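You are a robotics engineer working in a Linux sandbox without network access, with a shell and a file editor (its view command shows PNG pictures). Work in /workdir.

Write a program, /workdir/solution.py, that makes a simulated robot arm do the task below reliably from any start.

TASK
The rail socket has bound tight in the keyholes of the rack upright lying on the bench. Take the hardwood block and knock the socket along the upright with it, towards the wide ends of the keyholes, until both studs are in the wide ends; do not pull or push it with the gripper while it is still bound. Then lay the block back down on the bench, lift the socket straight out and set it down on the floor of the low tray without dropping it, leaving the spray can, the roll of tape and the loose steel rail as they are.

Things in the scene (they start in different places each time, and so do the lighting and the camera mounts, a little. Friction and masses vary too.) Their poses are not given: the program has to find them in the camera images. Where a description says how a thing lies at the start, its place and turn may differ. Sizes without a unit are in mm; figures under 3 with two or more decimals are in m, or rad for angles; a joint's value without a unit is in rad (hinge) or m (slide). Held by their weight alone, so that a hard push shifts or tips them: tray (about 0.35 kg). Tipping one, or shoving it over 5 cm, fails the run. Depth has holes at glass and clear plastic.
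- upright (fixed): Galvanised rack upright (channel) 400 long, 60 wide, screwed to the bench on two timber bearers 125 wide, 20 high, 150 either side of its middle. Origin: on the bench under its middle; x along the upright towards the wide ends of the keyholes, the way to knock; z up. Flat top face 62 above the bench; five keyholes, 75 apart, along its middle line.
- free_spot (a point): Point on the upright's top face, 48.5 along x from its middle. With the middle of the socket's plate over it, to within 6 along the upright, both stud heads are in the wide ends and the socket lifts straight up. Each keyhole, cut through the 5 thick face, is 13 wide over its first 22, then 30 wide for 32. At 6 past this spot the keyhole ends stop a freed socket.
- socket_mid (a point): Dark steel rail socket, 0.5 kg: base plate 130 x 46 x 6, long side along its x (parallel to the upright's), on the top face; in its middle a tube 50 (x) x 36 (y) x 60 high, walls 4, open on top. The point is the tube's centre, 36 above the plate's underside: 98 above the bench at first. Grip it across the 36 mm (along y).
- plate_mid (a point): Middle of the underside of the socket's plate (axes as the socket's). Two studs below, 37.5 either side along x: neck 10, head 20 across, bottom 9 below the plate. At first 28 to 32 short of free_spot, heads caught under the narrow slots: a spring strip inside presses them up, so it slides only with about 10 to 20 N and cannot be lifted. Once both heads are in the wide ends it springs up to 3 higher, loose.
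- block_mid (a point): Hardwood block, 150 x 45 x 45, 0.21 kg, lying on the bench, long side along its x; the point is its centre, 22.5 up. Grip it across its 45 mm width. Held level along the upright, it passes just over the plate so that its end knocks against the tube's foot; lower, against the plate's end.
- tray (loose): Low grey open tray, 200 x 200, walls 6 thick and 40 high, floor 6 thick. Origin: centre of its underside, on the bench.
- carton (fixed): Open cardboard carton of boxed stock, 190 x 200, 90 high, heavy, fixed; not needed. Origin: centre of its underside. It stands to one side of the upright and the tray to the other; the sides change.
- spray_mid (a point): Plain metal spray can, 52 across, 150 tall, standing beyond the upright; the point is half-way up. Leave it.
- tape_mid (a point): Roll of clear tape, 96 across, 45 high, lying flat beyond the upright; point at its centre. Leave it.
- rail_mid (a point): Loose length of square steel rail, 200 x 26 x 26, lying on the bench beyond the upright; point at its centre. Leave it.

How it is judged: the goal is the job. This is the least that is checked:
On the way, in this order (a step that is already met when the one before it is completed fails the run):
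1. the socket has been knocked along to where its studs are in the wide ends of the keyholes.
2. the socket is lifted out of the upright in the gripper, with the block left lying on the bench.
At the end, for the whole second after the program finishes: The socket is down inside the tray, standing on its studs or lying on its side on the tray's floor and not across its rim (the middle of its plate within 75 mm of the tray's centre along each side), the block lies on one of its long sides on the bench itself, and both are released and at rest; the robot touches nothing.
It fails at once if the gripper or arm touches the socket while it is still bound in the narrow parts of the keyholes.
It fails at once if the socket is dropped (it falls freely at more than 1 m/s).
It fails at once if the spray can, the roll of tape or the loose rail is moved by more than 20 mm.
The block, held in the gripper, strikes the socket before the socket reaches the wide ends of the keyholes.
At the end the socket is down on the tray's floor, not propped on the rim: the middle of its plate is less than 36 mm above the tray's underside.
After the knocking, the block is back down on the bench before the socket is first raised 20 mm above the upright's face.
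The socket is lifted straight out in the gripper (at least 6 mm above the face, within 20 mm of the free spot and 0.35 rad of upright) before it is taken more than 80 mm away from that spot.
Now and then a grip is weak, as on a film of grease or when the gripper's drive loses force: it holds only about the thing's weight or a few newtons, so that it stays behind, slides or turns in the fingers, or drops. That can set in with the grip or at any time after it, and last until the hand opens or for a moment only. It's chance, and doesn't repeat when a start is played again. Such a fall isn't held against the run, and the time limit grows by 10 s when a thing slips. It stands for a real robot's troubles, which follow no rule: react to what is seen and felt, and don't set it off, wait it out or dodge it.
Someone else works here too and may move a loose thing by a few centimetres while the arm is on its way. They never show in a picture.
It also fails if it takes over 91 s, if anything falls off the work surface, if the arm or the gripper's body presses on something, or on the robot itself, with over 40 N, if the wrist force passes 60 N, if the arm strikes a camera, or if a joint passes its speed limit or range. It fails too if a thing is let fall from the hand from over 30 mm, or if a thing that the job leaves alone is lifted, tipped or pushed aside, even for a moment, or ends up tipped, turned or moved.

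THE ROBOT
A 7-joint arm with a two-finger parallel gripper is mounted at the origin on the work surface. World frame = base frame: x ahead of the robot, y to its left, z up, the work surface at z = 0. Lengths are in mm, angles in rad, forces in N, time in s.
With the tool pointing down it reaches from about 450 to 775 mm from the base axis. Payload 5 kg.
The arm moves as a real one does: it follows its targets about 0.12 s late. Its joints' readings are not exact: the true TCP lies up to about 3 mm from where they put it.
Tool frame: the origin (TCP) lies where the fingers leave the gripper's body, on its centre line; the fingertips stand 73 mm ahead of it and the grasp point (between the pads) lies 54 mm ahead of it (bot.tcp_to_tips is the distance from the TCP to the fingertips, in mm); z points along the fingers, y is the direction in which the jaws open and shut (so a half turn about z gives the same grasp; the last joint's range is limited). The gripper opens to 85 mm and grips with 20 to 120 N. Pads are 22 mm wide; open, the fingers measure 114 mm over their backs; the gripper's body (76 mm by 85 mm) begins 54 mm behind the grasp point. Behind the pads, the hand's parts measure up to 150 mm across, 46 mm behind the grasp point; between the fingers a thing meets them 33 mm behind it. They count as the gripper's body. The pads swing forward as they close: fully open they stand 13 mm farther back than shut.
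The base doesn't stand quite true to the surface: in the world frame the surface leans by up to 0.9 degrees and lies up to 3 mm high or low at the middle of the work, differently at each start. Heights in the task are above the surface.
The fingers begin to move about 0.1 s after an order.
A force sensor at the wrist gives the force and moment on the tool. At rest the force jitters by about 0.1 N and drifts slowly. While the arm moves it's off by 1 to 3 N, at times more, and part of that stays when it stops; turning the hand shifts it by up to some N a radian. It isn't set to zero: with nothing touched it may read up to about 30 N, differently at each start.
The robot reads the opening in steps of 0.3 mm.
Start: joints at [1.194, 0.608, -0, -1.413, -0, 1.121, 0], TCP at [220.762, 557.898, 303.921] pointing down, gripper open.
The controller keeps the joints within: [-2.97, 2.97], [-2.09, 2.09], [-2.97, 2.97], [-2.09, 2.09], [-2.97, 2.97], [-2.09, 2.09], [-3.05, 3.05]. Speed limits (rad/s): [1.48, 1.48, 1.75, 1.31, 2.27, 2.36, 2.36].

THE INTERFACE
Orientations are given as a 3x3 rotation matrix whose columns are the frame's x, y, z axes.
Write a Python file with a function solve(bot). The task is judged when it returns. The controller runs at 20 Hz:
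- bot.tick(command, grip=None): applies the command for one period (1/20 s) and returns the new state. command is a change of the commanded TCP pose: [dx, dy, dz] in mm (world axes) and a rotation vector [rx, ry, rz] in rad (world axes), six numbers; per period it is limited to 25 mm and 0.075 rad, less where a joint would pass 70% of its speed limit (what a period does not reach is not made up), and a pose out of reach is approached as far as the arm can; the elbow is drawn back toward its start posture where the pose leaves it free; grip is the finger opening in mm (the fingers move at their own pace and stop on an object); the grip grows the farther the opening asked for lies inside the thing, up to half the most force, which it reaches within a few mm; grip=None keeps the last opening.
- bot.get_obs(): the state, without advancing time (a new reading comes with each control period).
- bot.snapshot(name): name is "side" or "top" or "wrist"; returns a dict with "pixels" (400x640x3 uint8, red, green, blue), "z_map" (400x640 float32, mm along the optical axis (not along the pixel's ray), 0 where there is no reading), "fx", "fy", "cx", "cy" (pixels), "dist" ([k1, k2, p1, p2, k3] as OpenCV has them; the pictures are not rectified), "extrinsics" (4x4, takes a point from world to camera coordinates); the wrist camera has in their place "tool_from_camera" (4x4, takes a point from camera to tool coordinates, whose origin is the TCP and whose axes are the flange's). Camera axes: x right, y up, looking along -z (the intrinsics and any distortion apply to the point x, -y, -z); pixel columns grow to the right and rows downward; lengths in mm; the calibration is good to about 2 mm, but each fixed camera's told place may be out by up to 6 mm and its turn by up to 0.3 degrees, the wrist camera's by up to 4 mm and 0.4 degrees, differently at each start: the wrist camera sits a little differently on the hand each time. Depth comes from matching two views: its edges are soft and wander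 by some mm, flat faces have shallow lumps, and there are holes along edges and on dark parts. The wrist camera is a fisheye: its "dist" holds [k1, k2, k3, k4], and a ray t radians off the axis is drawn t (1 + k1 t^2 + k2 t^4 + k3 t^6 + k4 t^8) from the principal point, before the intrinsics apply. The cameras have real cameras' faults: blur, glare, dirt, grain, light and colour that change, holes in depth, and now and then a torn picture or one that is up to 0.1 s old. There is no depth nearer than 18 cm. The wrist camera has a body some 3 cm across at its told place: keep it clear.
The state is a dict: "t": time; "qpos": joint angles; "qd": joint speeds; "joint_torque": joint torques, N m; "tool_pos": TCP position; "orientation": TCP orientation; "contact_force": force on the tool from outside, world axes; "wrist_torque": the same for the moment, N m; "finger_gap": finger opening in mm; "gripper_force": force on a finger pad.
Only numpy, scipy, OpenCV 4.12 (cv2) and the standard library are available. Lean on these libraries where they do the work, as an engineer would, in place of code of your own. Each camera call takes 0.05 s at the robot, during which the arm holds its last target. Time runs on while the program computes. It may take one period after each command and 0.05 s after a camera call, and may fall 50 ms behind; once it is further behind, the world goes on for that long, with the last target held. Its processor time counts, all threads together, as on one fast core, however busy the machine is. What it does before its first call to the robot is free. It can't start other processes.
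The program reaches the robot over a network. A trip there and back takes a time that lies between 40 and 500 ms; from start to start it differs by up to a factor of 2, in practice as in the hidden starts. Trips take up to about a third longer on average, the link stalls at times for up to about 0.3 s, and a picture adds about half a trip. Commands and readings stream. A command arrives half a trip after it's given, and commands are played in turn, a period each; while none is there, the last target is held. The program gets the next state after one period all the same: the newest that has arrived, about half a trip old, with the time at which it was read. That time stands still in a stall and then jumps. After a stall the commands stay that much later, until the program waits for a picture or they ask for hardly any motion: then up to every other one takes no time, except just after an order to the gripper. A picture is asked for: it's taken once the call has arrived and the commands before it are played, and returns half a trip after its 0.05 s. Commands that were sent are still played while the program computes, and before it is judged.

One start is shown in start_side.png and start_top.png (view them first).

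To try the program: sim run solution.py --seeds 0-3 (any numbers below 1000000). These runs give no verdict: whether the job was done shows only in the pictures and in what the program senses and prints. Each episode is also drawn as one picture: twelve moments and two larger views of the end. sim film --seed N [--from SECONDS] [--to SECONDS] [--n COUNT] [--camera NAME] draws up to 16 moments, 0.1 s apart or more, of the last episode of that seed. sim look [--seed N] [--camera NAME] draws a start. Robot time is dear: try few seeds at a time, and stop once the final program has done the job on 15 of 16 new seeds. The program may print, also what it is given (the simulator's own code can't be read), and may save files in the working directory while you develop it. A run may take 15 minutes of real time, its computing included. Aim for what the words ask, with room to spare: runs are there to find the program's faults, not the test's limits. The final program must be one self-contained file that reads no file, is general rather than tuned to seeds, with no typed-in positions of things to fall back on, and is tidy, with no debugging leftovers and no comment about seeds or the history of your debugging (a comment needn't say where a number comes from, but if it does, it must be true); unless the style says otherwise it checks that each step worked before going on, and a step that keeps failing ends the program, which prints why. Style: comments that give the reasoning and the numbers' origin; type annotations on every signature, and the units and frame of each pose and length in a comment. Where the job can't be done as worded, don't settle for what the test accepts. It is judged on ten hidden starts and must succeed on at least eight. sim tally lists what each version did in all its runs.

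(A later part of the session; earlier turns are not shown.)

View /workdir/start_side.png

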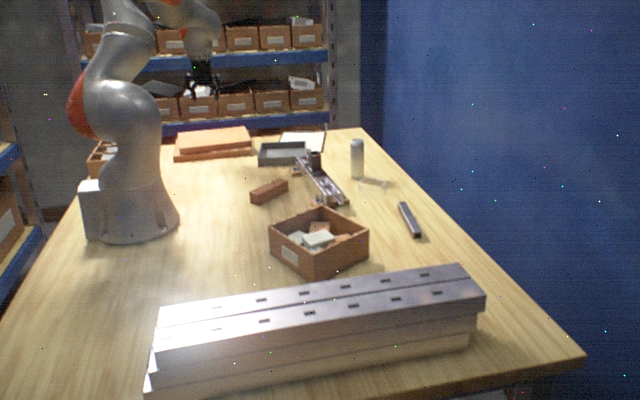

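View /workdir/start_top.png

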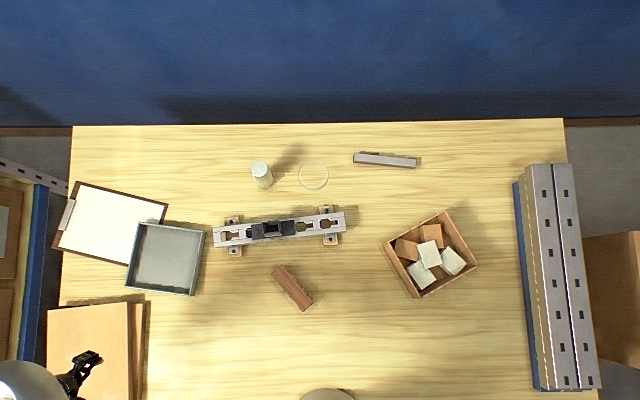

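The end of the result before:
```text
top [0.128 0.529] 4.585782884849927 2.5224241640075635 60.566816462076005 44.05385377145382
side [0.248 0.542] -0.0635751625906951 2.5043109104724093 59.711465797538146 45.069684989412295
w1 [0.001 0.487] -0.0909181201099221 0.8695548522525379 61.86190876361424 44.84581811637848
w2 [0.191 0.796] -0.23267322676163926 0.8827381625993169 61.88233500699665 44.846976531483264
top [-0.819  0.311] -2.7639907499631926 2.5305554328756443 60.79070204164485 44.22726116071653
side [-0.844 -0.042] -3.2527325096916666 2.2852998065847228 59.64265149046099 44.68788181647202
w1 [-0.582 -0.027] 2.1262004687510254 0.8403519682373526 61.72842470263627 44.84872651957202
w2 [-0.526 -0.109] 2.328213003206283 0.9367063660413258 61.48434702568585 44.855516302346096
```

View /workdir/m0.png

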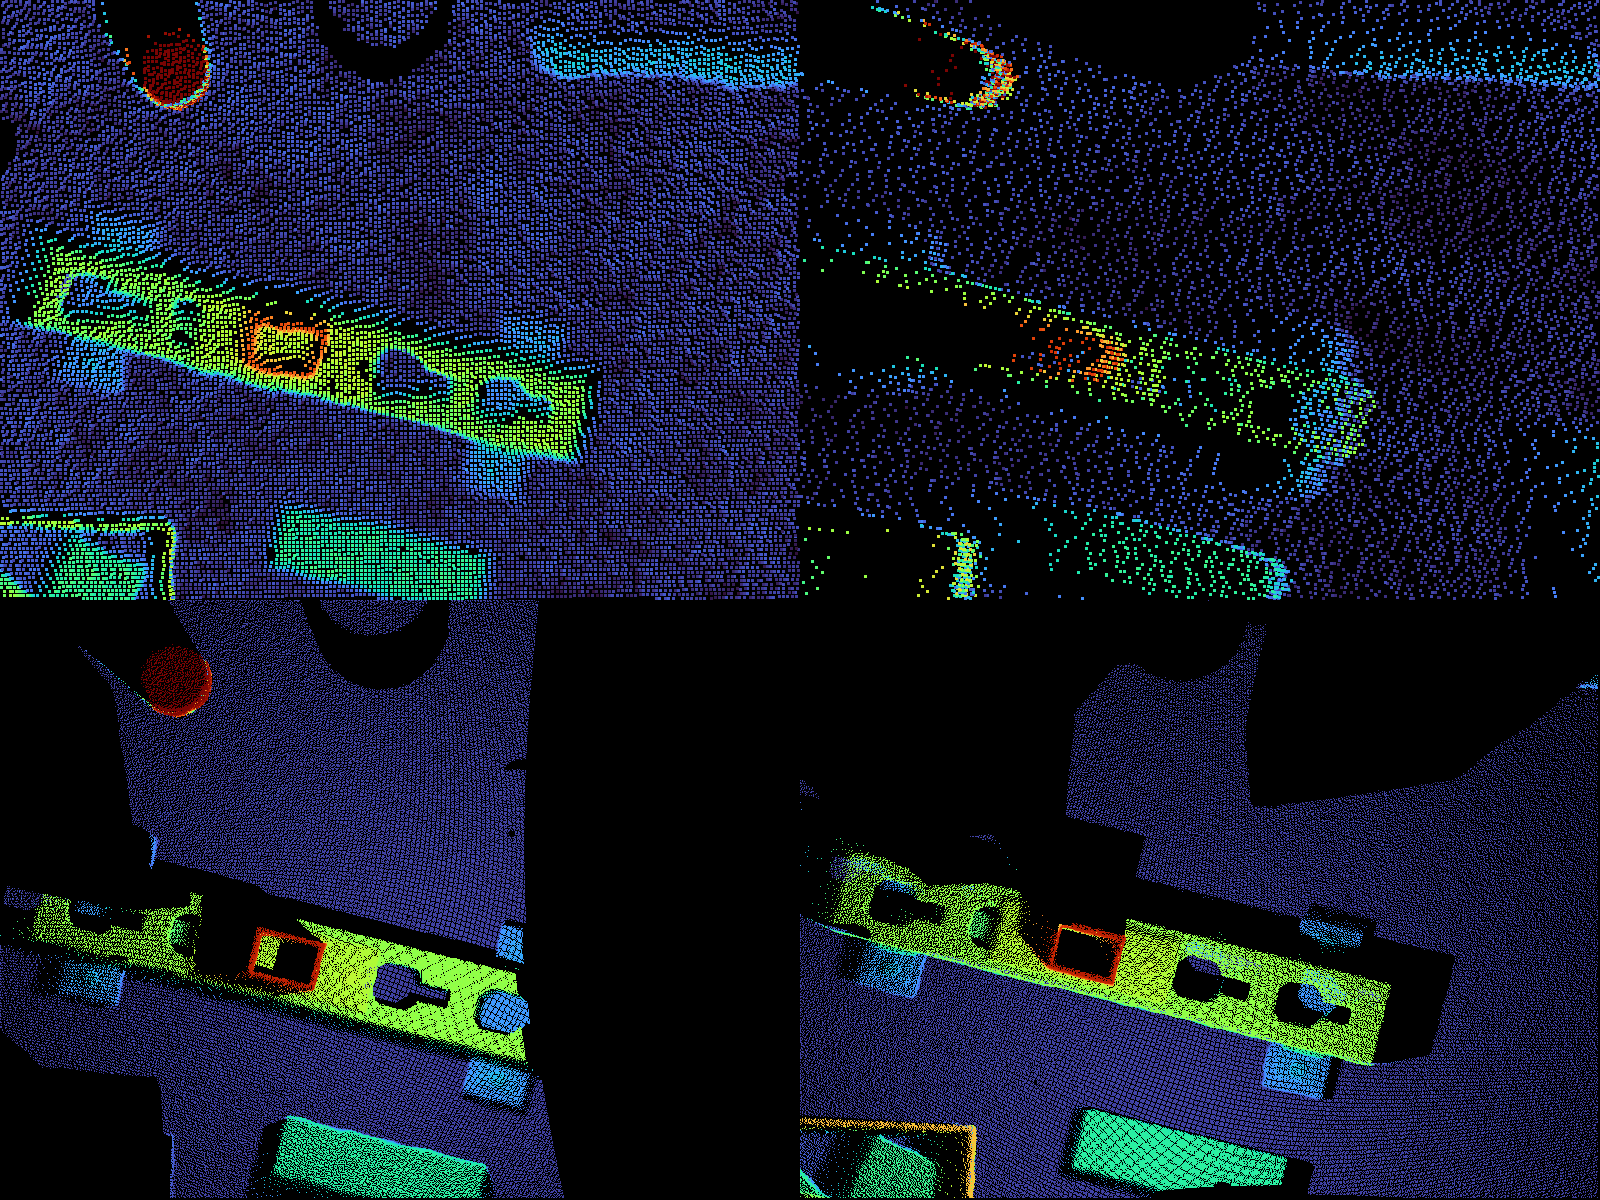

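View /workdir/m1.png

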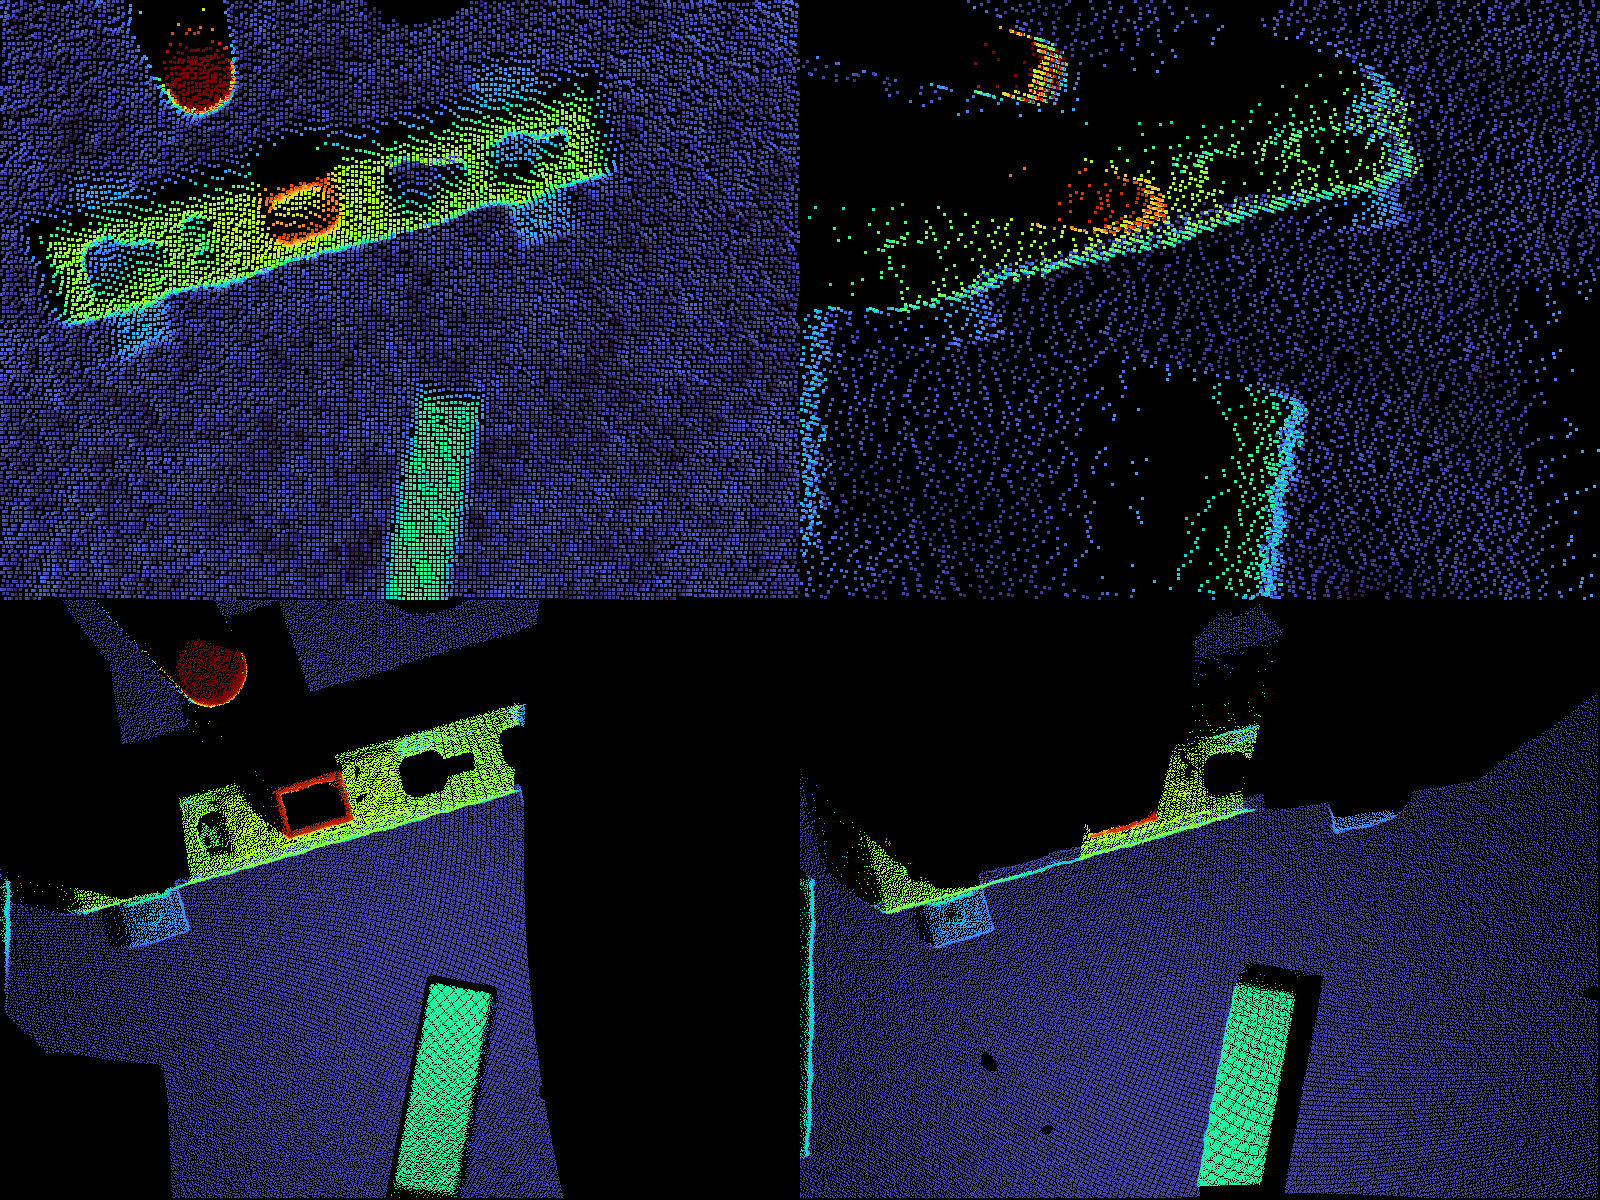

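```bash
cd /workdir; cat > solution.py <<'E'
"""Knock a bound rail socket free with a hardwood block, then put it in the tray.

Plan: survey the bench with the top camera; measure the upright and the socket with
the wrist camera from two opposite sides, which also calibrates that camera; knock
the socket along; lay the block down; measure the socket again, and grip it only if
it is seen to be free; set it down in the tray. A thing that slips from the fingers
is looked for and picked up again.

Units are mm, rad, N and s. A pose is a 4x4 matrix that takes points from the thing's
own frame to the bench frame, unless its comment names other frames. The bench frame
is the robot's base frame, tilted and raised so that the bench is the plane z = 0.
"""
from __future__ import annotations

import itertools
from dataclasses import dataclass
from typing import Any, Callable, Iterable

import cv2
import numpy as np
from scipy.optimize import least_squares, minimize
from scipy.spatial.transform import Rotation

Array = np.ndarray

# ---- Sizes from the task, mm ---------------------------------------------------------
FACE_Z = 62.0        # upright's top face above the bench
PLATE_THICK = 6.0
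RIM_Z = 66.0         # top of the socket's tube above the plate's underside
TUBE_HALF = 25.0     # half the tube's length along the upright
FREE_X = 48.5        # free spot, along the upright's x from its middle
BLOCK_SIDE = 45.0
TRAY_RIM_Z = 40.0
TRAY_FLOOR_Z = 6.0
CAMERA_X = 82.0      # wrist camera's told place along the tool's x
PERIOD = 0.05        # s, control period

# ---- Choices -------------------------------------------------------------------------
LOOK_Z = 310.0       # mm, TCP height for pictures: all things beyond the 180 depth limit
TOP_AHEAD = 35.0     # mm from the TCP to a gripped thing's top; the palm is at 21
SQUEEZE = 12.0       # mm the opening is asked inside a thing; full grip takes a few
FREE_WITHIN = 3.5    # mm short of the free spot that is accepted; the task allows 6
KNOCK_GAP = 9.0      # mm from the plate up to the block; the plate springs up by 3
WIND_UP = 25.0       # mm the block is drawn back: it stays over the plate's 40 mm ledge
SPEED = 320.0        # mm/s in free space
TOUCH_SPEED = 12.0   # mm/s when feeling for a surface
MAX_TRIES = 4

DOWN = np.diag([1.0, -1.0, -1.0, 1.0])  # turns a level pose into a tool pointing down


class Failure(Exception):
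    """The job cannot go on; the text says why."""


class Lost(Exception):
    """The held thing has left the fingers."""


# ---- Geometry ------------------------------------------------------------------------
def pose(x: float = 0.0, y: float = 0.0, z: float = 0.0, yaw: float = 0.0) -> Array:
    """Level pose at (x, y, z) mm, turned by yaw rad about z."""
    c, s = np.cos(yaw), np.sin(yaw)
    return np.array([[c, -s, 0, x], [s, c, 0, y], [0, 0, 1, z], [0, 0, 0, 1.0]])


def rigid(rotation: Array, position: Array) -> Array:
    """Pose from a 3x3 rotation and a position in mm."""
    frame = np.eye(4)
    frame[:3, :3], frame[:3, 3] = rotation, position
    return frame


def apply(frame: Array, points: Array) -> Array:
    """Points (mm) of a frame, expressed in its parent."""
    return points @ frame[:3, :3].T + frame[:3, 3]


def into(frame: Array, points: Array) -> Array:
    """Points (mm) of a frame's parent, expressed in the frame."""
    return (points - frame[:3, 3]) @ frame[:3, :3]


def at_height(frame: Array, z: float) -> Array:
    """The same pose moved to height z mm."""
    return pose(z=z - frame[2, 3]) @ frame


def yaw_of(frame: Array) -> float:
    """Heading of the frame's x axis, rad."""
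    return float(np.arctan2(frame[1, 0], frame[0, 0]))


def wrap(angle: float) -> float:
    """The angle brought into -pi..pi."""
    return (angle + np.pi) % (2 * np.pi) - np.pi


def bearing(frame: Array) -> float:
    """Direction of the frame's origin as seen from the robot's base, rad."""
    return float(np.arctan2(frame[1, 3], frame[0, 3]))


def twist(tool: Array) -> float:
    """Heading of the tool's x from straight outwards, rad: about minus the last joint."""
    return wrap(yaw_of(tool) - bearing(tool))


def turn_between(a: Array, b: Array) -> Array:
    """Smallest 3x3 rotation that takes direction a to direction b."""
    return Rotation.align_vectors([b], [a])[0].as_matrix()


def box_distance(boxes: Array, points: Array) -> Array:
    """Signed distance (mm) of points from a union of boxes, rows (centre, half sizes)."""
    q = np.abs(points[:, None] - boxes[:, :3]) - boxes[:, 3:]
    return (np.linalg.norm(np.maximum(q, 0), axis=2) + np.minimum(q.max(2), 0)).min(1)


def corners(boxes: Array) -> Array:
    """The corners of the boxes, mm, shape (boxes, 8, 3)."""
    signs = np.array(list(itertools.product((-1, 1), repeat=3)))
    return boxes[:, None, :3] + signs * boxes[:, None, 3:]


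def walls(hx: float, hy: float, thick: float, z0: float, z1: float) -> list[list[float]]:
    """Boxes of a rectangular tube with outer half sizes hx, hy, from z0 to z1; mm."""
    z, hz, t = (z0 + z1) / 2, (z1 - z0) / 2, thick / 2
    return ([[s * (hx - t), 0, z, t, hy, hz] for s in (-1, 1)]
            + [[0, s * (hy - t), z, hx, t, hz] for s in (-1, 1)])


@dataclass
class Thing:
    """A thing's shape in its own frame (mm, as the task defines it) and where it is."""
    name: str
    boxes: Array                                # rows (centre, half sizes)
    grip_point: tuple[float, ...] = (0, 0, 0)   # middle of the part that is gripped
    grips: tuple[tuple[int, int, float], ...] = ()  # (jaw axis, approach axis, width)
    pose: Array | None = None                   # bench frame

    def corner_points(self) -> Array:
        """All corners, mm, in the thing's own frame."""
        return corners(self.boxes).reshape(-1, 3)


# Outlines of level faces: rectangles (x0, x1, half width, solid) painted in turn, mm.
Outline = list[tuple[float, float, float, bool]]
BLOCK_TOP: Outline = [(-75, 75, 22.5, True)]
TUBE_RIM: Outline = [(-25, 25, 18, True), (-21, 21, 14, False)]
TRAY_RIM: Outline = [(-100, 100, 100, True), (-94, 94, 94, False)]
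UPRIGHT_BAR: Outline = [(-200, 200, 30, True)]
# The keyholes are 54 long and centred on multiples of 75. The socket's plate lies
# within the height band of the face and covers those in the middle.
UPRIGHT_FACE: Outline = (
    UPRIGHT_BAR
    + [(x - 27, x - 5, 6.5, False) for x in range(-150, 151, 75)]
    + [(x - 5, x + 27, 15, False) for x in range(-150, 151, 75)]
    + [(-46.5, 83.5, 23, True)])


# ---- Perception ----------------------------------------------------------------------
def fit_plane(points: Array) -> Array:
    """Frame whose z = 0 is the bench, in the frame of the points (mm, bench near z = 0)."""
    near = points[np.abs(points[:, 2]) < 25][::5]
    if len(near) < 500:
        raise Failure("the bench cannot be seen")
    rows = np.c_[near[:, :2], np.ones(len(near))]
    slope = np.array([0, 0, np.median(near[:, 2])])
    for band in (10, 6, 4, 3, 3):  # mm; narrowing sheds whatever lies on the bench
        keep = np.abs(rows @ slope - near[:, 2]) < band
        slope = np.linalg.lstsq(rows[keep], near[keep, 2], rcond=None)[0]
    normal = np.array([-slope[0], -slope[1], 1.0])
    return rigid(turn_between(np.array([0, 0, 1.0]), normal), np.array([0, 0, slope[2]]))


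def find_face(points: Array, outline: Outline, band: tuple[float, float], guess: Array,
              reach: float, turns: Iterable[float], cell: float) -> tuple[Array, float]:
    """Level pose (z = 0) of a face, and how well it matches (1 is perfect).

    The points between the heights `band` are drawn into a plan view of `cell` mm
    squares. The outline is sought within `reach` mm of the pose `guess`, turned from
    it by each of `turns` rad. Only its edges carry weight, equally inside and outside,
    so a partly hidden face is still placed without bias.
    """
    soft = max(3.0, 2 * cell)  # mm, width of the weighted strip along the edges
    half = int((np.hypot(outline[0][1], outline[0][2]) + 3 * soft) / cell)
    fine = 4  # the outline is drawn oversampled, for edges between the cells
    axis = (np.arange((2 * half + 1) * fine) - (fine - 1) / 2) / fine * cell - half * cell
    drawn = np.zeros((len(axis), len(axis)), np.float32)
    for x0, x1, width, solid in outline:
        drawn[np.ix_(np.abs(axis) < width, (axis > x0) & (axis < x1))] = solid
    mask = cv2.resize(drawn, (2 * half + 1,) * 2, interpolation=cv2.INTER_AREA)
    weights = mask - cv2.GaussianBlur(mask, (0, 0), soft / cell)
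    weights /= (weights * mask).sum()

    middle = half + int(reach / cell)
    level = points[(points[:, 2] > band[0]) & (points[:, 2] < band[1])]
    index = np.round(into(guess, level)[:, :2] / cell).astype(int) + middle
    index = index[((index >= 0) & (index <= 2 * middle)).all(1)]
    plan = np.zeros((2 * middle + 1,) * 2, np.float32)
    plan[index[:, 1], index[:, 0]] = 1
    plan = cv2.morphologyEx(plan, cv2.MORPH_CLOSE, np.ones((3, 3), np.uint8))
    plan = cv2.GaussianBlur(plan, (0, 0), 0.8)

    found = []
    for turn in turns:
        spin = cv2.getRotationMatrix2D((half, half), -np.degrees(turn), 1)
        scores = cv2.matchTemplate(plan, cv2.warpAffine(weights, spin, weights.shape), cv2.TM_CCORR)
        _, best, _, (col, row) = cv2.minMaxLoc(scores)
        found.append((best, col + half, row + half, turn * half))

    def mismatch(p: Array) -> float:
        """Minus the match at p = (column, row, turn as an arc), in cells."""
        warp = (pose(p[0], p[1], 0, p[2] / half) @ pose(-half, -half))[:2, [0, 1, 3]]
        seen = cv2.warpAffine(plan, warp, weights.shape, flags=cv2.INTER_LINEAR | cv2.WARP_INVERSE_MAP)
        return -float(np.vdot(seen, weights))

    start = np.array(max(found)[1:])
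    simplex = np.vstack([start, start + np.eye(3)])
    fit = minimize(mismatch, start, method="Nelder-Mead",
                   options={"initial_simplex": simplex, "xatol": 0.1, "fatol": 1e-3})
    x, y = (fit.x[:2] - middle) * cell
    return at_height(guess @ pose(x, y, 0, fit.x[2] / half), 0.0), -float(fit.fun)


def fit_solid(points: Array, thing: Thing, starts: list[Array]) -> tuple[Array, float]:
    """Pose in any attitude that lays the thing's surface through the points (mm), from
    the best of several starting poses, and the share of the points within 2.5 mm."""
    sample = points[np.linspace(0, len(points) - 1, 400).astype(int)]
    outer = thing.corner_points()

    def shifted(start: Array, p: Array) -> Array:
        """The start moved by p[:3] mm and turned by p[3:] mm of arc at a 50 mm radius."""
        return start @ rigid(Rotation.from_rotvec(p[3:] / 50).as_matrix(), p[:3])

    def misfit(p: Array, start: Array) -> Array:
        """Distances of the points, depth sunk into the bench, and a weak pull to the start."""
        frame = shifted(start, p)
        sunk = np.minimum(apply(frame, outer)[:, 2] + 3, 0)
        return np.r_[box_distance(thing.boxes, into(frame, sample)), sunk, 0.02 * p]

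    fits = [(least_squares(misfit, np.zeros(6), args=(start,), loss="soft_l1", x_scale=10.0,
                           ftol=2e-3, max_nfev=25), start) for start in starts]
    fit, start = min(fits, key=lambda pair: pair[0].cost)
    return shifted(start, fit.x), float(np.mean(np.abs(fit.fun[:len(sample)]) < 2.5))


def resting_poses(points: Array, thing: Thing) -> list[Array]:
    """Starting poses for fit_solid: each side up, along and across the points' length."""
    (x, y), (a, b), degrees = cv2.minAreaRect(points[:, :2].astype(np.float32))
    yaw = np.radians(degrees) + (0 if a > b else np.pi / 2)
    top = np.percentile(points[:, 2], 98)
    starts, shapes = [], set()
    for turn in Rotation.create_group("O"):  # the 24 ways to set down a cube
        outer = turn.apply(thing.corner_points())
        shape = frozenset(map(tuple, np.round(outer)))
        if shape not in shapes:  # skip those that the thing's symmetry makes the same
            shapes.add(shape)
            centre = (outer.max(0) + outer.min(0)) / 2
            offset = -np.array([centre[0], centre[1], outer[:, 2].max()])
            starts.append(pose(x, y, top, yaw) @ rigid(turn.as_matrix(), offset))
    return starts


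class HeightMap:
    """Plan view of the highest surface, mm in the bench frame, all around the robot's base."""
    CELL = 3.0   # mm, about one pixel of the top camera
    HALF = 350   # cells from the base to the map's edge, well beyond the arm's reach

    def __init__(self, heights: Array | None = None) -> None:
        self.z = np.zeros((2 * self.HALF,) * 2, np.float32) if heights is None else heights.copy()

    def cells(self, points: Array) -> Array:
        """(column, row) of each point (mm)."""
        index = np.round(points[:, :2] / self.CELL).astype(np.int32) + self.HALF
        return np.clip(index, 0, 2 * self.HALF - 1)

    def under(self, points: Array) -> Array:
        """Height of the map, mm, under each point."""
        index = self.cells(points)
        return self.z[index[:, 1], index[:, 0]]

    def add_points(self, points: Array) -> None:
        """Raise the map to the points (mm)."""
        index = self.cells(points)
        np.maximum.at(self.z, (index[:, 1], index[:, 0]), points[:, 2].astype(np.float32))

    def paint(self, thing: Thing, margin: float, erase: bool = False) -> None:
        """Draw the thing, or rub it out, wider all round by margin mm."""
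        grown = thing.boxes + np.array([0, 0, 0, margin, margin, 0])
        for box in sorted(apply(thing.pose, corners(grown)), key=lambda b: b[:, 2].max()):
            cv2.fillConvexPoly(self.z, cv2.convexHull(self.cells(box)), 0 if erase else box[:, 2].max())

    def highest_along(self, a: Array, b: Array, radius: float) -> float:
        """Greatest height, mm, within radius mm of the line between two poses."""
        lane = np.zeros(self.z.shape, np.uint8)
        ends = self.cells(np.array([a[:3, 3], b[:3, 3]])).tolist()
        cv2.line(lane, ends[0], ends[1], 1, int(2 * radius / self.CELL))
        return float(self.z[lane > 0].max())


# ---- Arm and cameras -----------------------------------------------------------------
class Arm:
    """Streams moves to the robot and reads its senses, all in the bench frame."""

    def __init__(self, bot: Any) -> None:
        self.bot = bot
        self.state = bot.get_obs()
        self.bench = np.eye(4)           # bench frame to base frame
        self.target = self.tool()        # last commanded tool pose
        self.camera_fix = np.eye(4)      # correction of the wrist camera's pose, tool frame
        self.held_width: float | None = None  # mm, while a thing should be in the fingers
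        self.rays: dict[str, Array] = {}

    def tool(self) -> Array:
        """Measured tool pose."""
        return np.linalg.inv(self.bench) @ rigid(self.state["orientation"], self.state["tool_pos"])

    def force(self) -> Array:
        """Wrist force, N, along the bench's axes, with the sensor's unknown offset."""
        return np.asarray(self.state["contact_force"]) @ self.bench[:3, :3]

    def rebase(self, plane: Array) -> None:
        """Make `plane`, a pose in the present bench frame, the new bench frame."""
        self.bench = self.bench @ plane
        self.target = np.linalg.inv(plane) @ self.target

    def step(self, goal: Array | None = None, opening: float | None = None) -> None:
        """One period: command the tool pose `goal` (or hold) and a finger opening, mm."""
        goal = self.target if goal is None else goal
        shift = goal[:3, 3] - self.target[:3, 3]
        turn = Rotation.from_matrix(goal[:3, :3] @ self.target[:3, :3].T).as_rotvec()
        to_base = self.bench[:3, :3]
        self.state = self.bot.tick(np.r_[to_base @ shift, to_base @ turn], opening)
        self.target = goal
        if self.held_width is not None and self.state["finger_gap"] < self.held_width - SQUEEZE / 2:
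            self.held_width = None
            raise Lost

    def path(self, goal: Array, speed: float) -> list[Array]:
        """Tool poses, one per period, along a straight line from the target to the goal."""
        start = self.target
        # The hand turns the way that keeps the last joint clear of its end stops.
        spin = twist(goal) - twist(start)
        yaw = spin + bearing(goal) - bearing(start)
        tilt = Rotation.from_matrix((pose(yaw=-yaw) @ goal)[:3, :3] @ start[:3, :3].T).as_rotvec()
        shift = goal[:3, 3] - start[:3, 3]
        # The controller drops what exceeds 0.075 rad a period or 70 % of a joint's limit.
        # The elbow (0.92 rad/s) binds first when the arm stretches, so its angle is
        # estimated from link lengths that reproduce the start pose: shoulder 360 up,
        # arms 420 and 400, wrist 227 behind the TCP.
        share = np.linspace(0, 1, 41)
        wrist = start[:3, 3] + share[:, None] * shift + [0, 0, 227 - 360]
        elbow = np.arccos(np.clip(((wrist ** 2).sum(1) - 420 ** 2 - 400 ** 2) / (2 * 420 * 400), -1, 1))
        even = max(np.linalg.norm(shift) / speed, max(abs(yaw), abs(spin)) / 1.35,
                   np.linalg.norm(tilt) / 0.6, PERIOD)
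        clock = np.r_[0, np.cumsum(np.maximum(even / 40, np.abs(np.diff(elbow)) / 0.75))]
        steps = np.diff(np.interp(np.linspace(0, clock[-1], int(np.ceil(clock[-1] / PERIOD)) + 1), clock, share))
        ramp = 6 if np.linalg.norm(shift) > 20 or abs(yaw) > 0.1 else 3  # periods to speed up
        return [rigid(pose(yaw=s * yaw)[:3, :3] @ Rotation.from_rotvec(s * tilt).as_matrix() @ start[:3, :3],
                      start[:3, 3] + s * shift)
                for s in np.cumsum(np.convolve(steps, np.ones(ramp) / ramp))]

    def move(self, *goals: Array, speed: float = SPEED) -> None:
        """Stream straight moves through the tool poses, without waiting for the arm."""
        for goal in goals:
            for frame in self.path(goal, speed):
                self.step(frame)

    def wait(self, done: Callable[[], bool], seconds: float) -> bool:
        """Hold until done() or until the readings, which pause in a stall, span `seconds`."""
        start = self.state["t"]
        while not done():
            if self.state["t"] - start > seconds:
                return False
            self.step()
        return True

    def arrived(self) -> bool:
        """Whether the tool is within 0.7 mm and 0.004 rad of its target."""
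        error = np.linalg.inv(self.target) @ self.tool()
        return bool(np.linalg.norm(error[:3, 3]) < 0.7
                    and Rotation.from_matrix(error[:3, :3]).magnitude() < 0.004)

    def go(self, *goals: Array, speed: float = SPEED) -> None:
        """Move through the tool poses and arrive, making up what the controller dropped."""
        self.move(*goals, speed=speed)
        for _ in range(3):
            if self.wait(self.arrived, 1.5):  # s: the longest trip, a stall and the lag
                return
            self.target = self.tool()
            self.move(goals[-1], speed=speed / 2)
        raise Failure("the arm cannot reach %s" % np.round(goals[-1][:3, 3]))

    def feel(self, goal: Array, speed: float, limit: float) -> bool:
        """Move to the tool pose unless the force against the motion rises by `limit` N.

        On such a touch the target is taken back to where it was felt. Returns whether
        there was one.
        """
        way = goal[:3, 3] - self.target[:3, 3]
        way /= max(np.linalg.norm(way), 1e-6)
        rest = self.force()

        def touched() -> bool:
            return bool((rest - self.force()) @ way > limit)

        for frame in self.path(goal, speed):
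            self.step(frame)
            if touched():
                break
        else:
            self.wait(lambda: touched() or self.arrived(), 1.5)
        if not touched():
            return False
        back = self.tool()[:3, 3] - 0.5 * way
        while np.linalg.norm(gap := back - self.target[:3, 3]) > 1e-3:
            self.step(pose(*(gap * min(1, 12 / np.linalg.norm(gap)))) @ self.target)
        self.wait(self.arrived, 0.8)
        return True

    def open(self, opening: float) -> None:
        """Let go, opening the fingers to `opening` mm."""
        self.held_width = None
        self.step(opening=opening)
        if not self.wait(lambda: self.state["finger_gap"] > opening - 3, 2.5):
            print("the fingers opened only to %.0f mm" % self.state["finger_gap"])

    def close(self, width: float) -> bool:
        """Grip a thing `width` mm wide; whether the fingers stopped on such a thing."""
        self.step(opening=width - SQUEEZE)
        self.wait(lambda: self.state["gripper_force"] > 35, 1.8)
        for _ in range(3):
            self.step()
        if abs(self.state["finger_gap"] - width) > 4:
            return False
        self.held_width = self.state["finger_gap"]
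        return True

    def picture(self, name: str) -> tuple[Array, Array]:
        """Depth points (mm, camera frame) and the camera's told pose: in the tool frame
        for the wrist camera, in the base frame for a fixed one."""
        shot = self.bot.snapshot(name)
        self.state = self.bot.get_obs()
        depth = shot["z_map"].ravel()
        if name not in self.rays:
            matrix = np.array([[shot["fx"], 0, shot["cx"]], [0, shot["fy"], shot["cy"]], [0, 0, 1.0]])
            rows, cols = np.indices(shot["z_map"].shape, dtype=float)
            lens = cv2.fisheye if name == "wrist" else cv2
            flat = lens.undistortPoints(np.dstack([cols, rows]).reshape(-1, 1, 2), matrix,
                                        np.asarray(shot["dist"], float)).reshape(-1, 2)
            self.rays[name] = np.c_[flat[:, 0], -flat[:, 1], -np.ones(len(flat))]
        seen = depth > 0
        told = shot["tool_from_camera"] if name == "wrist" else np.linalg.inv(shot["extrinsics"])
        return self.rays[name][seen] * depth[seen, None], np.asarray(told)

    def look(self) -> Array:
        """Points (mm, bench frame) that the wrist camera sees; the arm must have arrived."""
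        for _ in range(2):  # a picture may be 0.1 s old
            self.step()
        points, told = self.picture("wrist")
        return apply(self.tool() @ self.camera_fix @ told, points)


# ---- The job -------------------------------------------------------------------------
def hand_boxes(opening: float) -> Array:
    """Room the hand needs on its way down to a grip: boxes in the tool frame, mm.

    From the task's sizes, with about 3 mm to spare; each reaches up past the wrist.
    """
    inner = opening / 2
    parts = [(0, side * (inner + 8), 14, 10, 75) for side in (-1, 1)]    # pads
    parts += [(0, side * (inner + 14), 20, 14, 38) for side in (-1, 1)]  # finger links
    parts += [(0, 0, 22, inner + 36, 22), (0, 0, 45, 45, 3), (CAMERA_X, -12, 22, 22, -50)]
    return np.array([[x, y, tip - 100, hx, hy, 100] for x, y, hx, hy, tip in parts], float)


class Job:
    """The steps of the task and what is known about the scene."""

    def __init__(self, bot: Any) -> None:
        self.arm = Arm(bot)
        self.upright = Thing("upright", np.array(
            [[0, 0, 31, 200, 30, 31], [-150, 0, 14, 22, 62.5, 14], [150, 0, 14, 22, 62.5, 14]], float))
        self.tray = Thing("tray", np.array([[0, 0, 3, 100, 100, 3]] + walls(100, 100, 6, 0, 40), float))
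        self.block = Thing("block", np.array([[0, 0, 0, 75, 22.5, 22.5]]),
                           grips=((1, 2, BLOCK_SIDE), (2, 1, BLOCK_SIDE)))
        # Standing, the socket is gripped across the tube's 36; on its side, across the 50.
        self.socket = Thing("socket", np.array(
            [[0, 0, 3, 65, 23, 3], [-37.5, 0, -4.5, 9, 9, 4.5], [37.5, 0, -4.5, 9, 9, 4.5]]
            + walls(25, 18, 4, 6, 66), float), (0, 0, 36), ((1, 2, 36.0), (0, 1, 50.0)))
        self.clutter = HeightMap()  # everything on the bench but these four
        self.in_hand = np.eye(4)    # pose of the held thing in the tool frame
        self.opening = 85.0         # mm, finger opening before the last grip

    def say(self, text: str) -> None:
        """Print a line of the run's record."""
        print("%5.1f s  %s" % (self.arm.state["t"], text))

    # -- Looking --
    def surroundings(self, without: Thing) -> HeightMap:
        """Heights of everything known on the bench except one thing."""
        heights = HeightMap(self.clutter.z)
        for thing in (self.tray, self.block, self.upright, self.socket):
            if thing is not without:
                heights.paint(thing, 6)
        return heights

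    def handy(self, tool: Array) -> Array:
        """The tool pose or its half turn, whichever the wrist gets to sooner within its range."""
        return min((tool, tool @ pose(yaw=np.pi)), key=self.turn_cost)

    def turn_cost(self, tool: Array) -> float:
        """Turn of the wrist, rad, to reach a tool pose; large near the last joint's stops."""
        return abs(twist(tool) - twist(self.arm.target)) + 10 * (abs(twist(tool)) > 2.1)

    def view_from(self, over: Array, height: float = LOOK_Z) -> Array:
        """Go over the spot of the tool pose `over`, with its heading, and look down.

        The TCP stands 35 mm back, which puts the spot in the middle of the part of the
        picture that the fingers leave free.
        """
        view = pose(over[0, 3], over[1, 3], height, yaw_of(over)) @ pose(-35) @ DOWN
        # Low down, the hand first rises until the fingertips clear the 150 tall can.
        here = self.arm.target
        self.arm.go(*([at_height(here, 240)] if here[2, 3] < 235 else []), view)
        return self.arm.look()

    def survey(self) -> None:
        """Find the upright, socket, block and tray roughly, with the top camera."""
        for _ in range(MAX_TRIES):
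            points, told = self.arm.picture("top")
            points = apply(np.linalg.inv(self.arm.bench) @ told, points)
            radius = np.hypot(points[:, 0], points[:, 1])
            # The work lies within the arm's reach; above 200 mm there is only the arm.
            points = points[(radius > 300) & (radius < 950) & (points[:, 0] > 0) & (points[:, 2] < 200)]
            plane = fit_plane(points)
            self.arm.rebase(plane)
            points = into(plane, points)
            middle, half_turn = pose(450), np.arange(0, np.pi, 0.1)
            upright, a = find_face(points, UPRIGHT_BAR, (48, 135), middle, 600, half_turn, 6)
            block, b = find_face(points, BLOCK_TOP, (35, 53), middle, 600, half_turn[::2], 6)
            tray, c = find_face(points, TRAY_RIM, (17, 48), middle, 600, half_turn[:16], 6)
            local = into(upright, points)
            tube = local[(np.abs(local[:, :2]) < (70, 30)).all(1) & (local[:, 2] > 90)]
            self.say("survey: matches %.2f %.2f %.2f, %d points on the tube" % (a, b, c, len(tube)))
            if min(a, b, c) > 0.35 and len(tube) > 10:
                break
        else:
            raise Failure("the top camera does not show the upright, socket, block and tray")
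        # The socket starts 18 mm off the middle, towards the wide ends.
        along = float(np.mean(np.percentile(tube[:, 0], (5, 95))))
        self.upright.pose = upright @ pose(yaw=0 if along > 0 else np.pi)
        self.socket.pose = self.upright.pose @ pose(abs(along), 0, FACE_Z)
        self.block.pose, self.tray.pose = at_height(block, BLOCK_SIDE / 2), tray
        self.clutter.add_points(points[points[:, 2] > 10])
        for thing in (self.upright, self.block, self.tray):
            self.clutter.paint(thing, 18, erase=True)  # mm: the blur of this camera's edges
        self.clutter.z = cv2.dilate(self.clutter.z, np.ones((7, 7), np.uint8))

    def find_tube(self, points: Array) -> Array | None:
        """Pose of the socket, from its tube's rim, if it stands on the upright near its last place."""
        top = FACE_Z + RIM_Z
        guess = self.upright.pose @ pose(into(self.upright.pose, self.socket.pose[:3, 3])[0])
        rim, match = find_face(points, TUBE_RIM, (top - 7, top + 9), guess, 45, (-0.1, 0, 0.1), 1)
        local = into(rim, points[np.abs(points[:, 2] - top) < 9])
        heights = local[(np.abs(local[:, :2]) < (25, 18)).all(1), 2]
        if match < 0.35 or len(heights) < 100:
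            return None
        # The rim is the top of what is seen there; the rest is wall.
        return at_height(rim, np.percentile(heights, 75) - RIM_Z)

    def calibrate(self) -> None:
        """Measure the bench, upright and socket from two opposite headings.

        An error in the camera's mounting turns with the hand, so the truth is the mean
        of the two views and half their difference is the error.
        """
        arm = self.arm
        first = self.handy(self.socket.pose @ DOWN)
        for _ in range(2):
            tools, clouds = [], []
            for over in (first, first @ pose(yaw=np.pi)):
                clouds.append(self.view_from(over))
                tools.append(arm.tool())
            normals = [fit_plane(cloud)[:3, 2] for cloud in clouds]
            axes = tools[0][:3, :3].T
            fix = rigid(turn_between(axes @ normals[0], axes @ (normals[0] + normals[1])), np.zeros(3))
            clouds = [apply(tool @ fix, into(tool, cloud)) for tool, cloud in zip(tools, clouds)]
            plane = fit_plane(np.vstack(clouds)[::4])
            clouds = [into(plane, cloud) for cloud in clouds]
            tubes = [self.find_tube(cloud) for cloud in clouds]
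            if all(tube is not None for tube in tubes):
                error = (tubes[1] - tubes[0])[:3, 3] * (0.5, 0.5, 0)
                both = np.vstack([clouds[0] + error, clouds[1] - error])
                turns = np.arange(-0.03, 0.031, 0.015)
                upright, match = find_face(both, UPRIGHT_FACE, (FACE_Z - 3, FACE_Z + 10),
                                           self.upright.pose, 25, turns, 1)
                socket = pose(*error) @ tubes[0]
                short = FREE_X - into(upright, socket[:3, 3])[0]
                self.say("camera error %s mm; upright matches %.2f; socket %.1f mm short"
                         % (np.round((axes @ error)[:2], 1), match, short))
                if match > 0.25 and 25 < short < 35:  # 28 to 32 by the task
                    arm.rebase(plane)
                    arm.camera_fix = pose(*(axes @ error)) @ fix
                    self.upright.pose, self.socket.pose = upright, socket
                    return
            first = first @ pose(yaw=np.pi)
        raise Failure("the wrist camera does not show the socket bound in the upright")

    def shortfall(self) -> float:
        """How far, mm along the upright, the socket was last seen short of the free spot."""
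        return float(FREE_X - into(self.upright.pose, self.socket.pose[:3, 3])[0])

    def measure_socket(self) -> None:
        """Measure the socket's place on the upright."""
        for _ in range(MAX_TRIES):
            found = self.find_tube(self.view_from(self.handy(self.socket.pose @ DOWN)))
            if found is not None:
                self.socket.pose = found
                self.say("socket %.1f mm short of the free spot, %.1f mm above the face"
                         % (self.shortfall(), found[2, 3] - FACE_Z))
                return
        raise Failure("the socket is not seen on the upright")

    def find_tray(self, points: Array) -> bool:
        """Update the tray's pose if its rim is among the points (mm, bench frame)."""
        tray, match = find_face(points, TRAY_RIM, (TRAY_RIM_Z - 10, TRAY_RIM_Z + 6), self.tray.pose,
                                80, np.arange(-0.4, 0.41, 0.05), 2)
        self.say("tray matches %.2f, %.0f mm from its last place"
                 % (match, np.linalg.norm((tray - self.tray.pose)[:2, 3])))
        if match > 0.3:
            self.tray.pose = tray
        return match > 0.3

    def recognise(self, thing: Thing, points: Array) -> bool:
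        """Update a loose thing's pose from the points (mm) that nothing else explains."""
        known = self.surroundings(thing)
        new = points[(points[:, 2] > known.under(points) + 7) & (points[:, 2] < 180)]
        plan = HeightMap()
        plan.add_points(new)
        _, labels = cv2.connectedComponents(cv2.dilate(np.uint8(plan.z > 0), np.ones((3, 3), np.uint8)))
        label = HeightMap(labels).under(new)
        sizes = np.bincount(label, minlength=1)
        for index in np.argsort(-sizes)[:2]:
            if sizes[index] < 1500:  # pixels; a whole thing covers several thousand
                break
            cluster = new[label == index]
            found, share = fit_solid(cluster, thing, resting_poses(cluster, thing))
            self.say("%s at %s, %.0f %% of %d points fit" % (thing.name, np.round(found[:3, 3], 1), 100 * share, len(cluster)))
            if share > 0.75:
                thing.pose = found
                return True
        return False

    def locate(self, thing: Thing) -> Array:
        """Look at a loose thing, searching around its last place; returns the points seen."""
        last = thing.pose
        search = [(0, 0), (0, 0), (110, 0), (-110, 0), (0, 150), (0, -150)]  # mm, tool frame
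        for dx, dy in search:
            over = self.handy(pose(last[0, 3], last[1, 3], 0, yaw_of(last)) @ DOWN) @ pose(dx, dy)
            points = self.view_from(over)
            if not self.recognise(thing, points):
                continue
            # Off the middle of the view a part may be cut off: look again from right above.
            if np.linalg.norm((thing.pose - over)[:2, 3]) > 25:
                points = self.view_from(self.handy(pose(*thing.pose[:2, 3], 0, yaw_of(thing.pose)) @ DOWN))
                if not self.recognise(thing, points):
                    continue
            return points
        raise Failure("the %s cannot be found" % thing.name)

    # -- Handling --
    def plan_grip(self, thing: Thing, points: Array) -> tuple[Array, float, float]:
        """Tool pose, opening and the thing's width (mm) for a grip clear of the points."""
        near = points[np.linalg.norm(points[:, :2] - thing.pose[:2, 3], axis=1) < 170][::6]
        near = near[box_distance(thing.boxes, into(thing.pose, near)) > 5]
        near = near[near[:, 2] > 4]
        options = []
        for (jaw, approach, width), sign in itertools.product(thing.grips, (-1, 1)):
            y, z = np.eye(3)[jaw], sign * np.eye(3)[approach]
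            lean = np.arccos(np.clip(-thing.pose[2, :3] @ z, -1, 1))
            upside_down = thing is self.socket and z[2] > 0
            if lean > 0.9 or upside_down:
                continue
            grip = thing.pose @ rigid(np.c_[np.cross(y, z), y, z], thing.grip_point)
            top = into(grip, apply(thing.pose, thing.corner_points()))[:, 2].min()
            slides = (0, -15, 15, -30, 30) if thing is self.block else (0,)
            for half_turn, slide, higher, room in itertools.product((0, np.pi), slides, (0, 8, 16), (26, 12)):
                tool = grip @ pose(slide, 0, top - TOP_AHEAD - higher, half_turn)
                cost = self.turn_cost(tool) / 4 + 2 * lean + abs(slide) / 15 + higher / 6 + (26 - room) / 14
                options.append((cost, tool, width + room, width))
        for cost, tool, opening, width in sorted(options, key=lambda option: option[0]):
            if np.sum(box_distance(hand_boxes(opening), into(tool, near)) < 0) < 4:
                return tool, opening, width
        raise Failure("the %s lies where the fingers cannot get at it" % thing.name)

    def grip(self, thing: Thing, tool: Array, opening: float, width: float) -> bool:
        """Come down to the tool pose and close on the thing; whether it is held."""
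        arm = self.arm
        self.opening = opening
        arm.step(opening=opening)
        above = tool @ pose(z=-55)  # fingertips 17 mm short of the thing's top
        arm.go(above)
        if not arm.feel(tool, 80, 10) and arm.close(width):
            self.in_hand = np.linalg.inv(tool) @ thing.pose
            self.in_hand[1, 3] = 0 if thing is self.block else self.in_hand[1, 3]
            return True
        self.say("missed the %s" % thing.name)
        arm.open(opening)
        arm.move(above)
        return False

    def pick(self, thing: Thing) -> None:
        """Find a loose thing and grip it."""
        for _ in range(MAX_TRIES):
            if self.grip(thing, *self.plan_grip(thing, self.locate(thing))):
                return
        raise Failure("the %s cannot be gripped" % thing.name)

    def hang(self, thing: Thing) -> float:
        """How far the held thing reaches beyond the TCP, mm along the tool's z."""
        return float(apply(self.in_hand, thing.corner_points())[:, 2].max())

    def carry(self, thing: Thing, goal: Array) -> None:
        """Bring the held thing over the tool pose `goal`, as low as the way allows."""
        here = self.arm.target
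        sweep = np.linalg.norm(apply(self.in_hand, thing.corner_points())[:, :2], axis=1).max()
        clear = self.surroundings(thing).highest_along(here, goal, sweep + 5) + 25
        height = max(clear + self.hang(thing), goal[2, 3])
        self.arm.go(at_height(here, max(height, here[2, 3])), at_height(goal, height), speed=250)

    def set_down(self, thing: Thing, floor: float) -> None:
        """Lower the held thing until it is felt to rest at about `floor` mm; let go and rise."""
        arm = self.arm
        rest = at_height(arm.target, floor + self.hang(thing))
        touched = arm.feel(pose(z=7) @ rest, 60, 6) or arm.feel(pose(z=-8) @ rest, TOUCH_SPEED, 4)
        self.say("%s %s %.1f mm from the expected height"
                 % (thing.name, "touched down" if touched else "felt nothing", (arm.target - rest)[2, 3]))
        thing.pose = arm.target @ self.in_hand
        arm.open(self.opening)

    def dropped(self, thing: Thing) -> None:
        """Note that the thing fell from about where the hand is now."""
        self.say("the %s slipped from the fingers" % thing.name)
        thing.pose = self.arm.tool() @ self.in_hand
        self.arm.step(opening=self.opening)

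    # -- Steps --
    def knock(self) -> None:
        """Strike the tube with the held block until the socket should be at the free spot."""
        arm, upright = self.arm, self.upright.pose
        wall = FREE_X - self.shortfall() - TUBE_HALF  # struck wall, mm along the upright
        last = FREE_X - TUBE_HALF
        # With an off-centre grip the longer end leads, which keeps the hand away.
        lead = self.in_hand[0, 3]
        tool = upright @ pose(z=FACE_Z + PLATE_THICK + KNOCK_GAP + self.hang(self.block)) @ DOWN
        tool = self.handy(tool) if abs(lead) < 5 else tool @ pose(yaw=0 if lead > 0 else np.pi)
        nose = into(upright, apply(tool @ self.in_hand, self.block.corner_points()))[:, 0].max()
        along = upright[:3, 0]

        def nose_at(x: float) -> Array:
            """Tool pose that has the block's leading end x mm along the upright."""
            return pose(*(along * (x - nose))) @ tool

        self.carry(self.block, nose_at(wall - WIND_UP))
        if arm.feel(nose_at(wall - WIND_UP), 60, 6):
            self.say("the block hangs low in the fingers")
            return
        blows = int(np.ceil((last - wall) / 11))
        for end in np.linspace(wall, last, blows + 1)[1:]:
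            rest, forces = arm.force(), []
            swing = np.linspace(wall - WIND_UP, end, 4)[1:]
            for x in swing:
                arm.step(nose_at(x))

            def landed() -> bool:
                forces.append((rest - arm.force()) @ along)
                return (arm.target - arm.tool())[:3, 3] @ along < 1.5

            arm.wait(landed, 1.0)
            self.say("knock to %.1f mm short, %.0f N" % (last - end, max(forces)))
            wall = end
            self.socket.pose = upright @ pose(wall + TUBE_HALF, 0, FACE_Z)
            arm.go(nose_at(wall - WIND_UP), speed=200)

    def block_is_down(self) -> bool:
        """Whether the block, as last seen, lies flat on the bench itself."""
        heights = np.sort(apply(self.block.pose, self.block.corner_points())[:, 2])
        return bool(heights[3] < 5 and heights[-1] < BLOCK_SIDE + 5)

    def free_socket(self) -> None:
        """Knock until the socket is seen to be free and the block to lie on the bench."""
        home = None
        for _ in range(MAX_TRIES + 1):
            bound = self.shortfall() > FREE_WITHIN
            if not bound and self.block_is_down():
                return
            self.pick(self.block)
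            if home is None:
                home = pose(*self.block.pose[:2, 3], 0, yaw_of(self.block.pose)) @ DOWN
            try:
                if bound:
                    self.knock()
                self.carry(self.block, self.handy(home) @ pose(-self.in_hand[0, 3]))
                self.set_down(self.block, 0)
            except Lost:
                self.dropped(self.block)
            self.locate(self.block)
            self.measure_socket()
        raise Failure("the socket is not free, or the block not on the bench, after several tries")

    def lift_out(self) -> bool:
        """Grip the freed socket and lift it straight out; whether that worked."""
        arm = self.arm
        tool = self.handy(self.socket.pose @ pose(z=RIM_Z + TOP_AHEAD) @ DOWN)
        if not self.grip(self.socket, tool, 60, 36):
            return False
        if arm.feel(pose(z=14) @ tool, 25, 18):  # the studs are 9 long
            self.say("the socket catches in the keyholes")
            arm.go(tool)
            arm.open(self.opening)
            return False
        return True

    def socket_is_in_tray(self) -> bool:
        """Whether the socket, as last seen, is down on the tray's floor."""
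        plate = into(self.tray.pose, self.socket.pose[:3, 3])
        outer = into(self.tray.pose, apply(self.socket.pose, self.socket.corner_points()))
        return bool(np.abs(plate[:2]).max() < 70 and plate[2] < 33 and np.abs(outer[:, :2]).max() < 97)

    def put_in_tray(self) -> None:
        """Carry the held socket to the tray, look where that is now, and set the socket down."""
        arm = self.arm

        def over_tray() -> Array:
            """Tool pose that centres the socket over the tray, square to its walls."""
            ways = [self.tray.pose @ pose(yaw=k * np.pi / 2) @ DOWN for k in range(4)]
            return min(ways, key=self.turn_cost) @ pose(*-self.in_hand[:2, 3])

        # From 30 mm further on and 210 up, three walls show past the socket.
        self.carry(self.socket, at_height(over_tray() @ pose(30), 210))
        for _ in range(MAX_TRIES):
            if self.find_tray(arm.look()):
                break
            arm.go(pose(z=30) @ arm.target)
        else:
            raise Failure("the tray is not seen")
        arm.go(at_height(over_tray(), TRAY_RIM_Z + 15 + self.hang(self.socket)))
        self.set_down(self.socket, TRAY_FLOOR_Z)

    def move_socket(self) -> None:
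        """Take the freed socket to the tray until it is seen to be in it."""
        seated = True
        for _ in range(MAX_TRIES):
            try:
                if not seated:
                    self.pick(self.socket)
                if not seated or self.lift_out():
                    self.put_in_tray()
            except Lost:
                self.dropped(self.socket)
            self.locate(self.socket)
            if self.socket_is_in_tray():
                return
            plate = into(self.upright.pose, self.socket.pose[:3, 3])
            seated = bool(abs(plate[1]) < 12 and abs(plate[0]) < 200 and abs(plate[2] - FACE_Z) < 6
                          and self.socket.pose[2, 2] > 0.99)
            if seated:
                self.measure_socket()
                self.free_socket()
        raise Failure("the socket is not in the tray after several tries")


def solve(bot: Any) -> None:
    """Do the job, or print why it had to be given up."""
    job = Job(bot)
    try:
        job.survey()
        job.calibrate()
        job.free_socket()
        job.move_socket()
        job.say("done: the socket is in the tray and the block on the bench")
    except Failure as why:
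        job.say("gave up: %s" % why)
E
cat > wrap.txt <<'E'

# ---- development recorder (not part of the solution) ----
import pickle as _pk, time as _tm, traceback as _tb
class _Rec:
    def __init__(s,b): s.b=b; s.log=[]; s.tcp_to_tips=b.tcp_to_tips
    def get_obs(s): o=s.b.get_obs(); s.log.append(('obs',o)); return o
    def tick(s,c,grip=None): o=s.b.tick(c,grip); s.log.append(('tick',np.array(c),grip,o)); return o
    def snapshot(s,n): r=s.b.snapshot(n); s.log.append(('snap',n,r)); return r
_solve=solve
def solve(bot):
    r=_Rec(bot)
    try: _solve(r)
    except Exception: print(_tb.format_exc())
    f='data/r_%d.pkl'%(int(_tm.time()*1000)%10**8); print(f)
    _pk.dump(r.log,open(f,'wb'))
E
cat > t1.py <<'E'
import pickle,glob,time,numpy as np
import solution as S
np.set_printoptions(precision=2,suppress=True)
for f in sorted(glob.glob('data/p_*')):
    D=pickle.load(open(f,'rb'))
    class B:
        cur='top'
        def get_obs(s): return D[s.cur][1]
        def snapshot(s,n): return D[s.cur][0]
    b=B(); j=S.Job(b); t=time.process_time(); j.survey(); print(time.process_time()-t)
    for th in (j.upright,j.socket,j.block,j.tray): print(th.name,th.pose[:3,3],S.yaw_of(th.pose))
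    for v in ('w1','w2'):
        b.cur=v; t=time.process_time(); p,told=j.arm.picture('wrist'); p=S.apply(j.arm.tool()@told,p); pl=S.fit_plane(p); p=S.into(pl,p); print('t',time.process_time()-t)
        t=time.process_time();tb=j.find_tube(p); print('tube',None if tb is None else (tb[:3,3],S.yaw_of(tb)),time.process_time()-t)
        t=time.process_time();u,m=S.find_face(p,S.UPRIGHT_FACE,(59,72),j.upright.pose,25,np.arange(-.03,.031,.015),1); print(u[:3,3],S.yaw_of(u),m,None if tb is None else S.into(u,tb[:3,3]),time.process_time()-t)
        t=time.process_time();j.recognise(j.block,p); print(j.block.pose[:3],time.process_time()-t)
E
OMP_NUM_THREADS=1 python3 t1.py
```

```text
  0.1 s  survey: matches 0.79 0.73 0.74, 157 points on the tube
0.13902478100000004
upright [598.63  80.82   0.  ] 1.3223841918904753
socket [603.21  98.87  62.  ] 1.3223841918904753
block [450.13  30.32  22.5 ] 1.3450115513615082
tray [ 440.11 -385.93    0.  ] 0.06481992740143694
t 0.04077437699999997
tube (array([593.5 ,  97.21,  62.13]), 1.3223841918904753) 0.006148515999999993
[589.55  78.99   0.  ] 1.3259687012744947 0.48604172468185425 [18.63  0.58 62.13] 0.13769113
  3.9 s  block at [441.   27.5  22.4], 97 % of 10662 points fit
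[[  0.24   0.97   0.01 440.98]
 [  0.97  -0.24  -0.    27.54]
 [  0.     0.01  -1.    22.38]] 0.06132992200000009
t 0.01761632000000002
tube (array([598.84,  97.92,  61.94]), 1.3223841918904753) 0.006350316999999994
[594.84  79.59   0.  ] 1.3264135523826748 0.6844830513000488 [18.75  0.56 61.94] 0.09246995699999994
  6.6 s  block at [447.2  32.1  22.4], 98 % of 8974 points fit
[[  0.24   0.     0.97 447.16]
 [  0.97  -0.    -0.24  32.06]
 [ -0.     1.    -0.    22.44]] 0.04613226399999992
  0.2 s  survey: matches 0.73 0.74 0.80, 164 points on the tube
0.11734169500000013
upright [701.32  67.02   0.  ] 1.8402624225235564
socket [696.76  83.52  62.  ] 1.8402624225235564
block [491.06  -6.88  22.5 ] 2.9652025203681176
tray [546.05 408.05   0.  ] -0.000461486450442562
t 0.03130667599999981
tube (array([703.01,  75.91,  61.76]), 1.8402624225235564) 0.00529002600000017
[707.36  59.34   0.  ] 1.843952128690903 0.4040658175945282 [17.13 -0.29 61.76] 0.09168244800000003
  4.1 s  block at [496.2 -16.6  22.3], 99 % of 10177 points fit
[[ -0.98   0.18  -0.   496.22]
 [  0.18   0.98  -0.   -16.6 ]
 [  0.    -0.    -1.    22.33]] 0.05758838600000016
t 0.018682382000000164
tube None 0.005434415999999942
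[707.79  54.31   0.  ] 1.8451245328184864 0.21353976428508759 None 0.078881757
  6.8 s  block at [504.6 -20.5  22.3], 100 % of 10552 points fit
[[ -0.98   0.     0.18 504.61]
 [  0.18  -0.     0.98 -20.53]
 [  0.     1.     0.    22.35]] 0.05513889599999988
```

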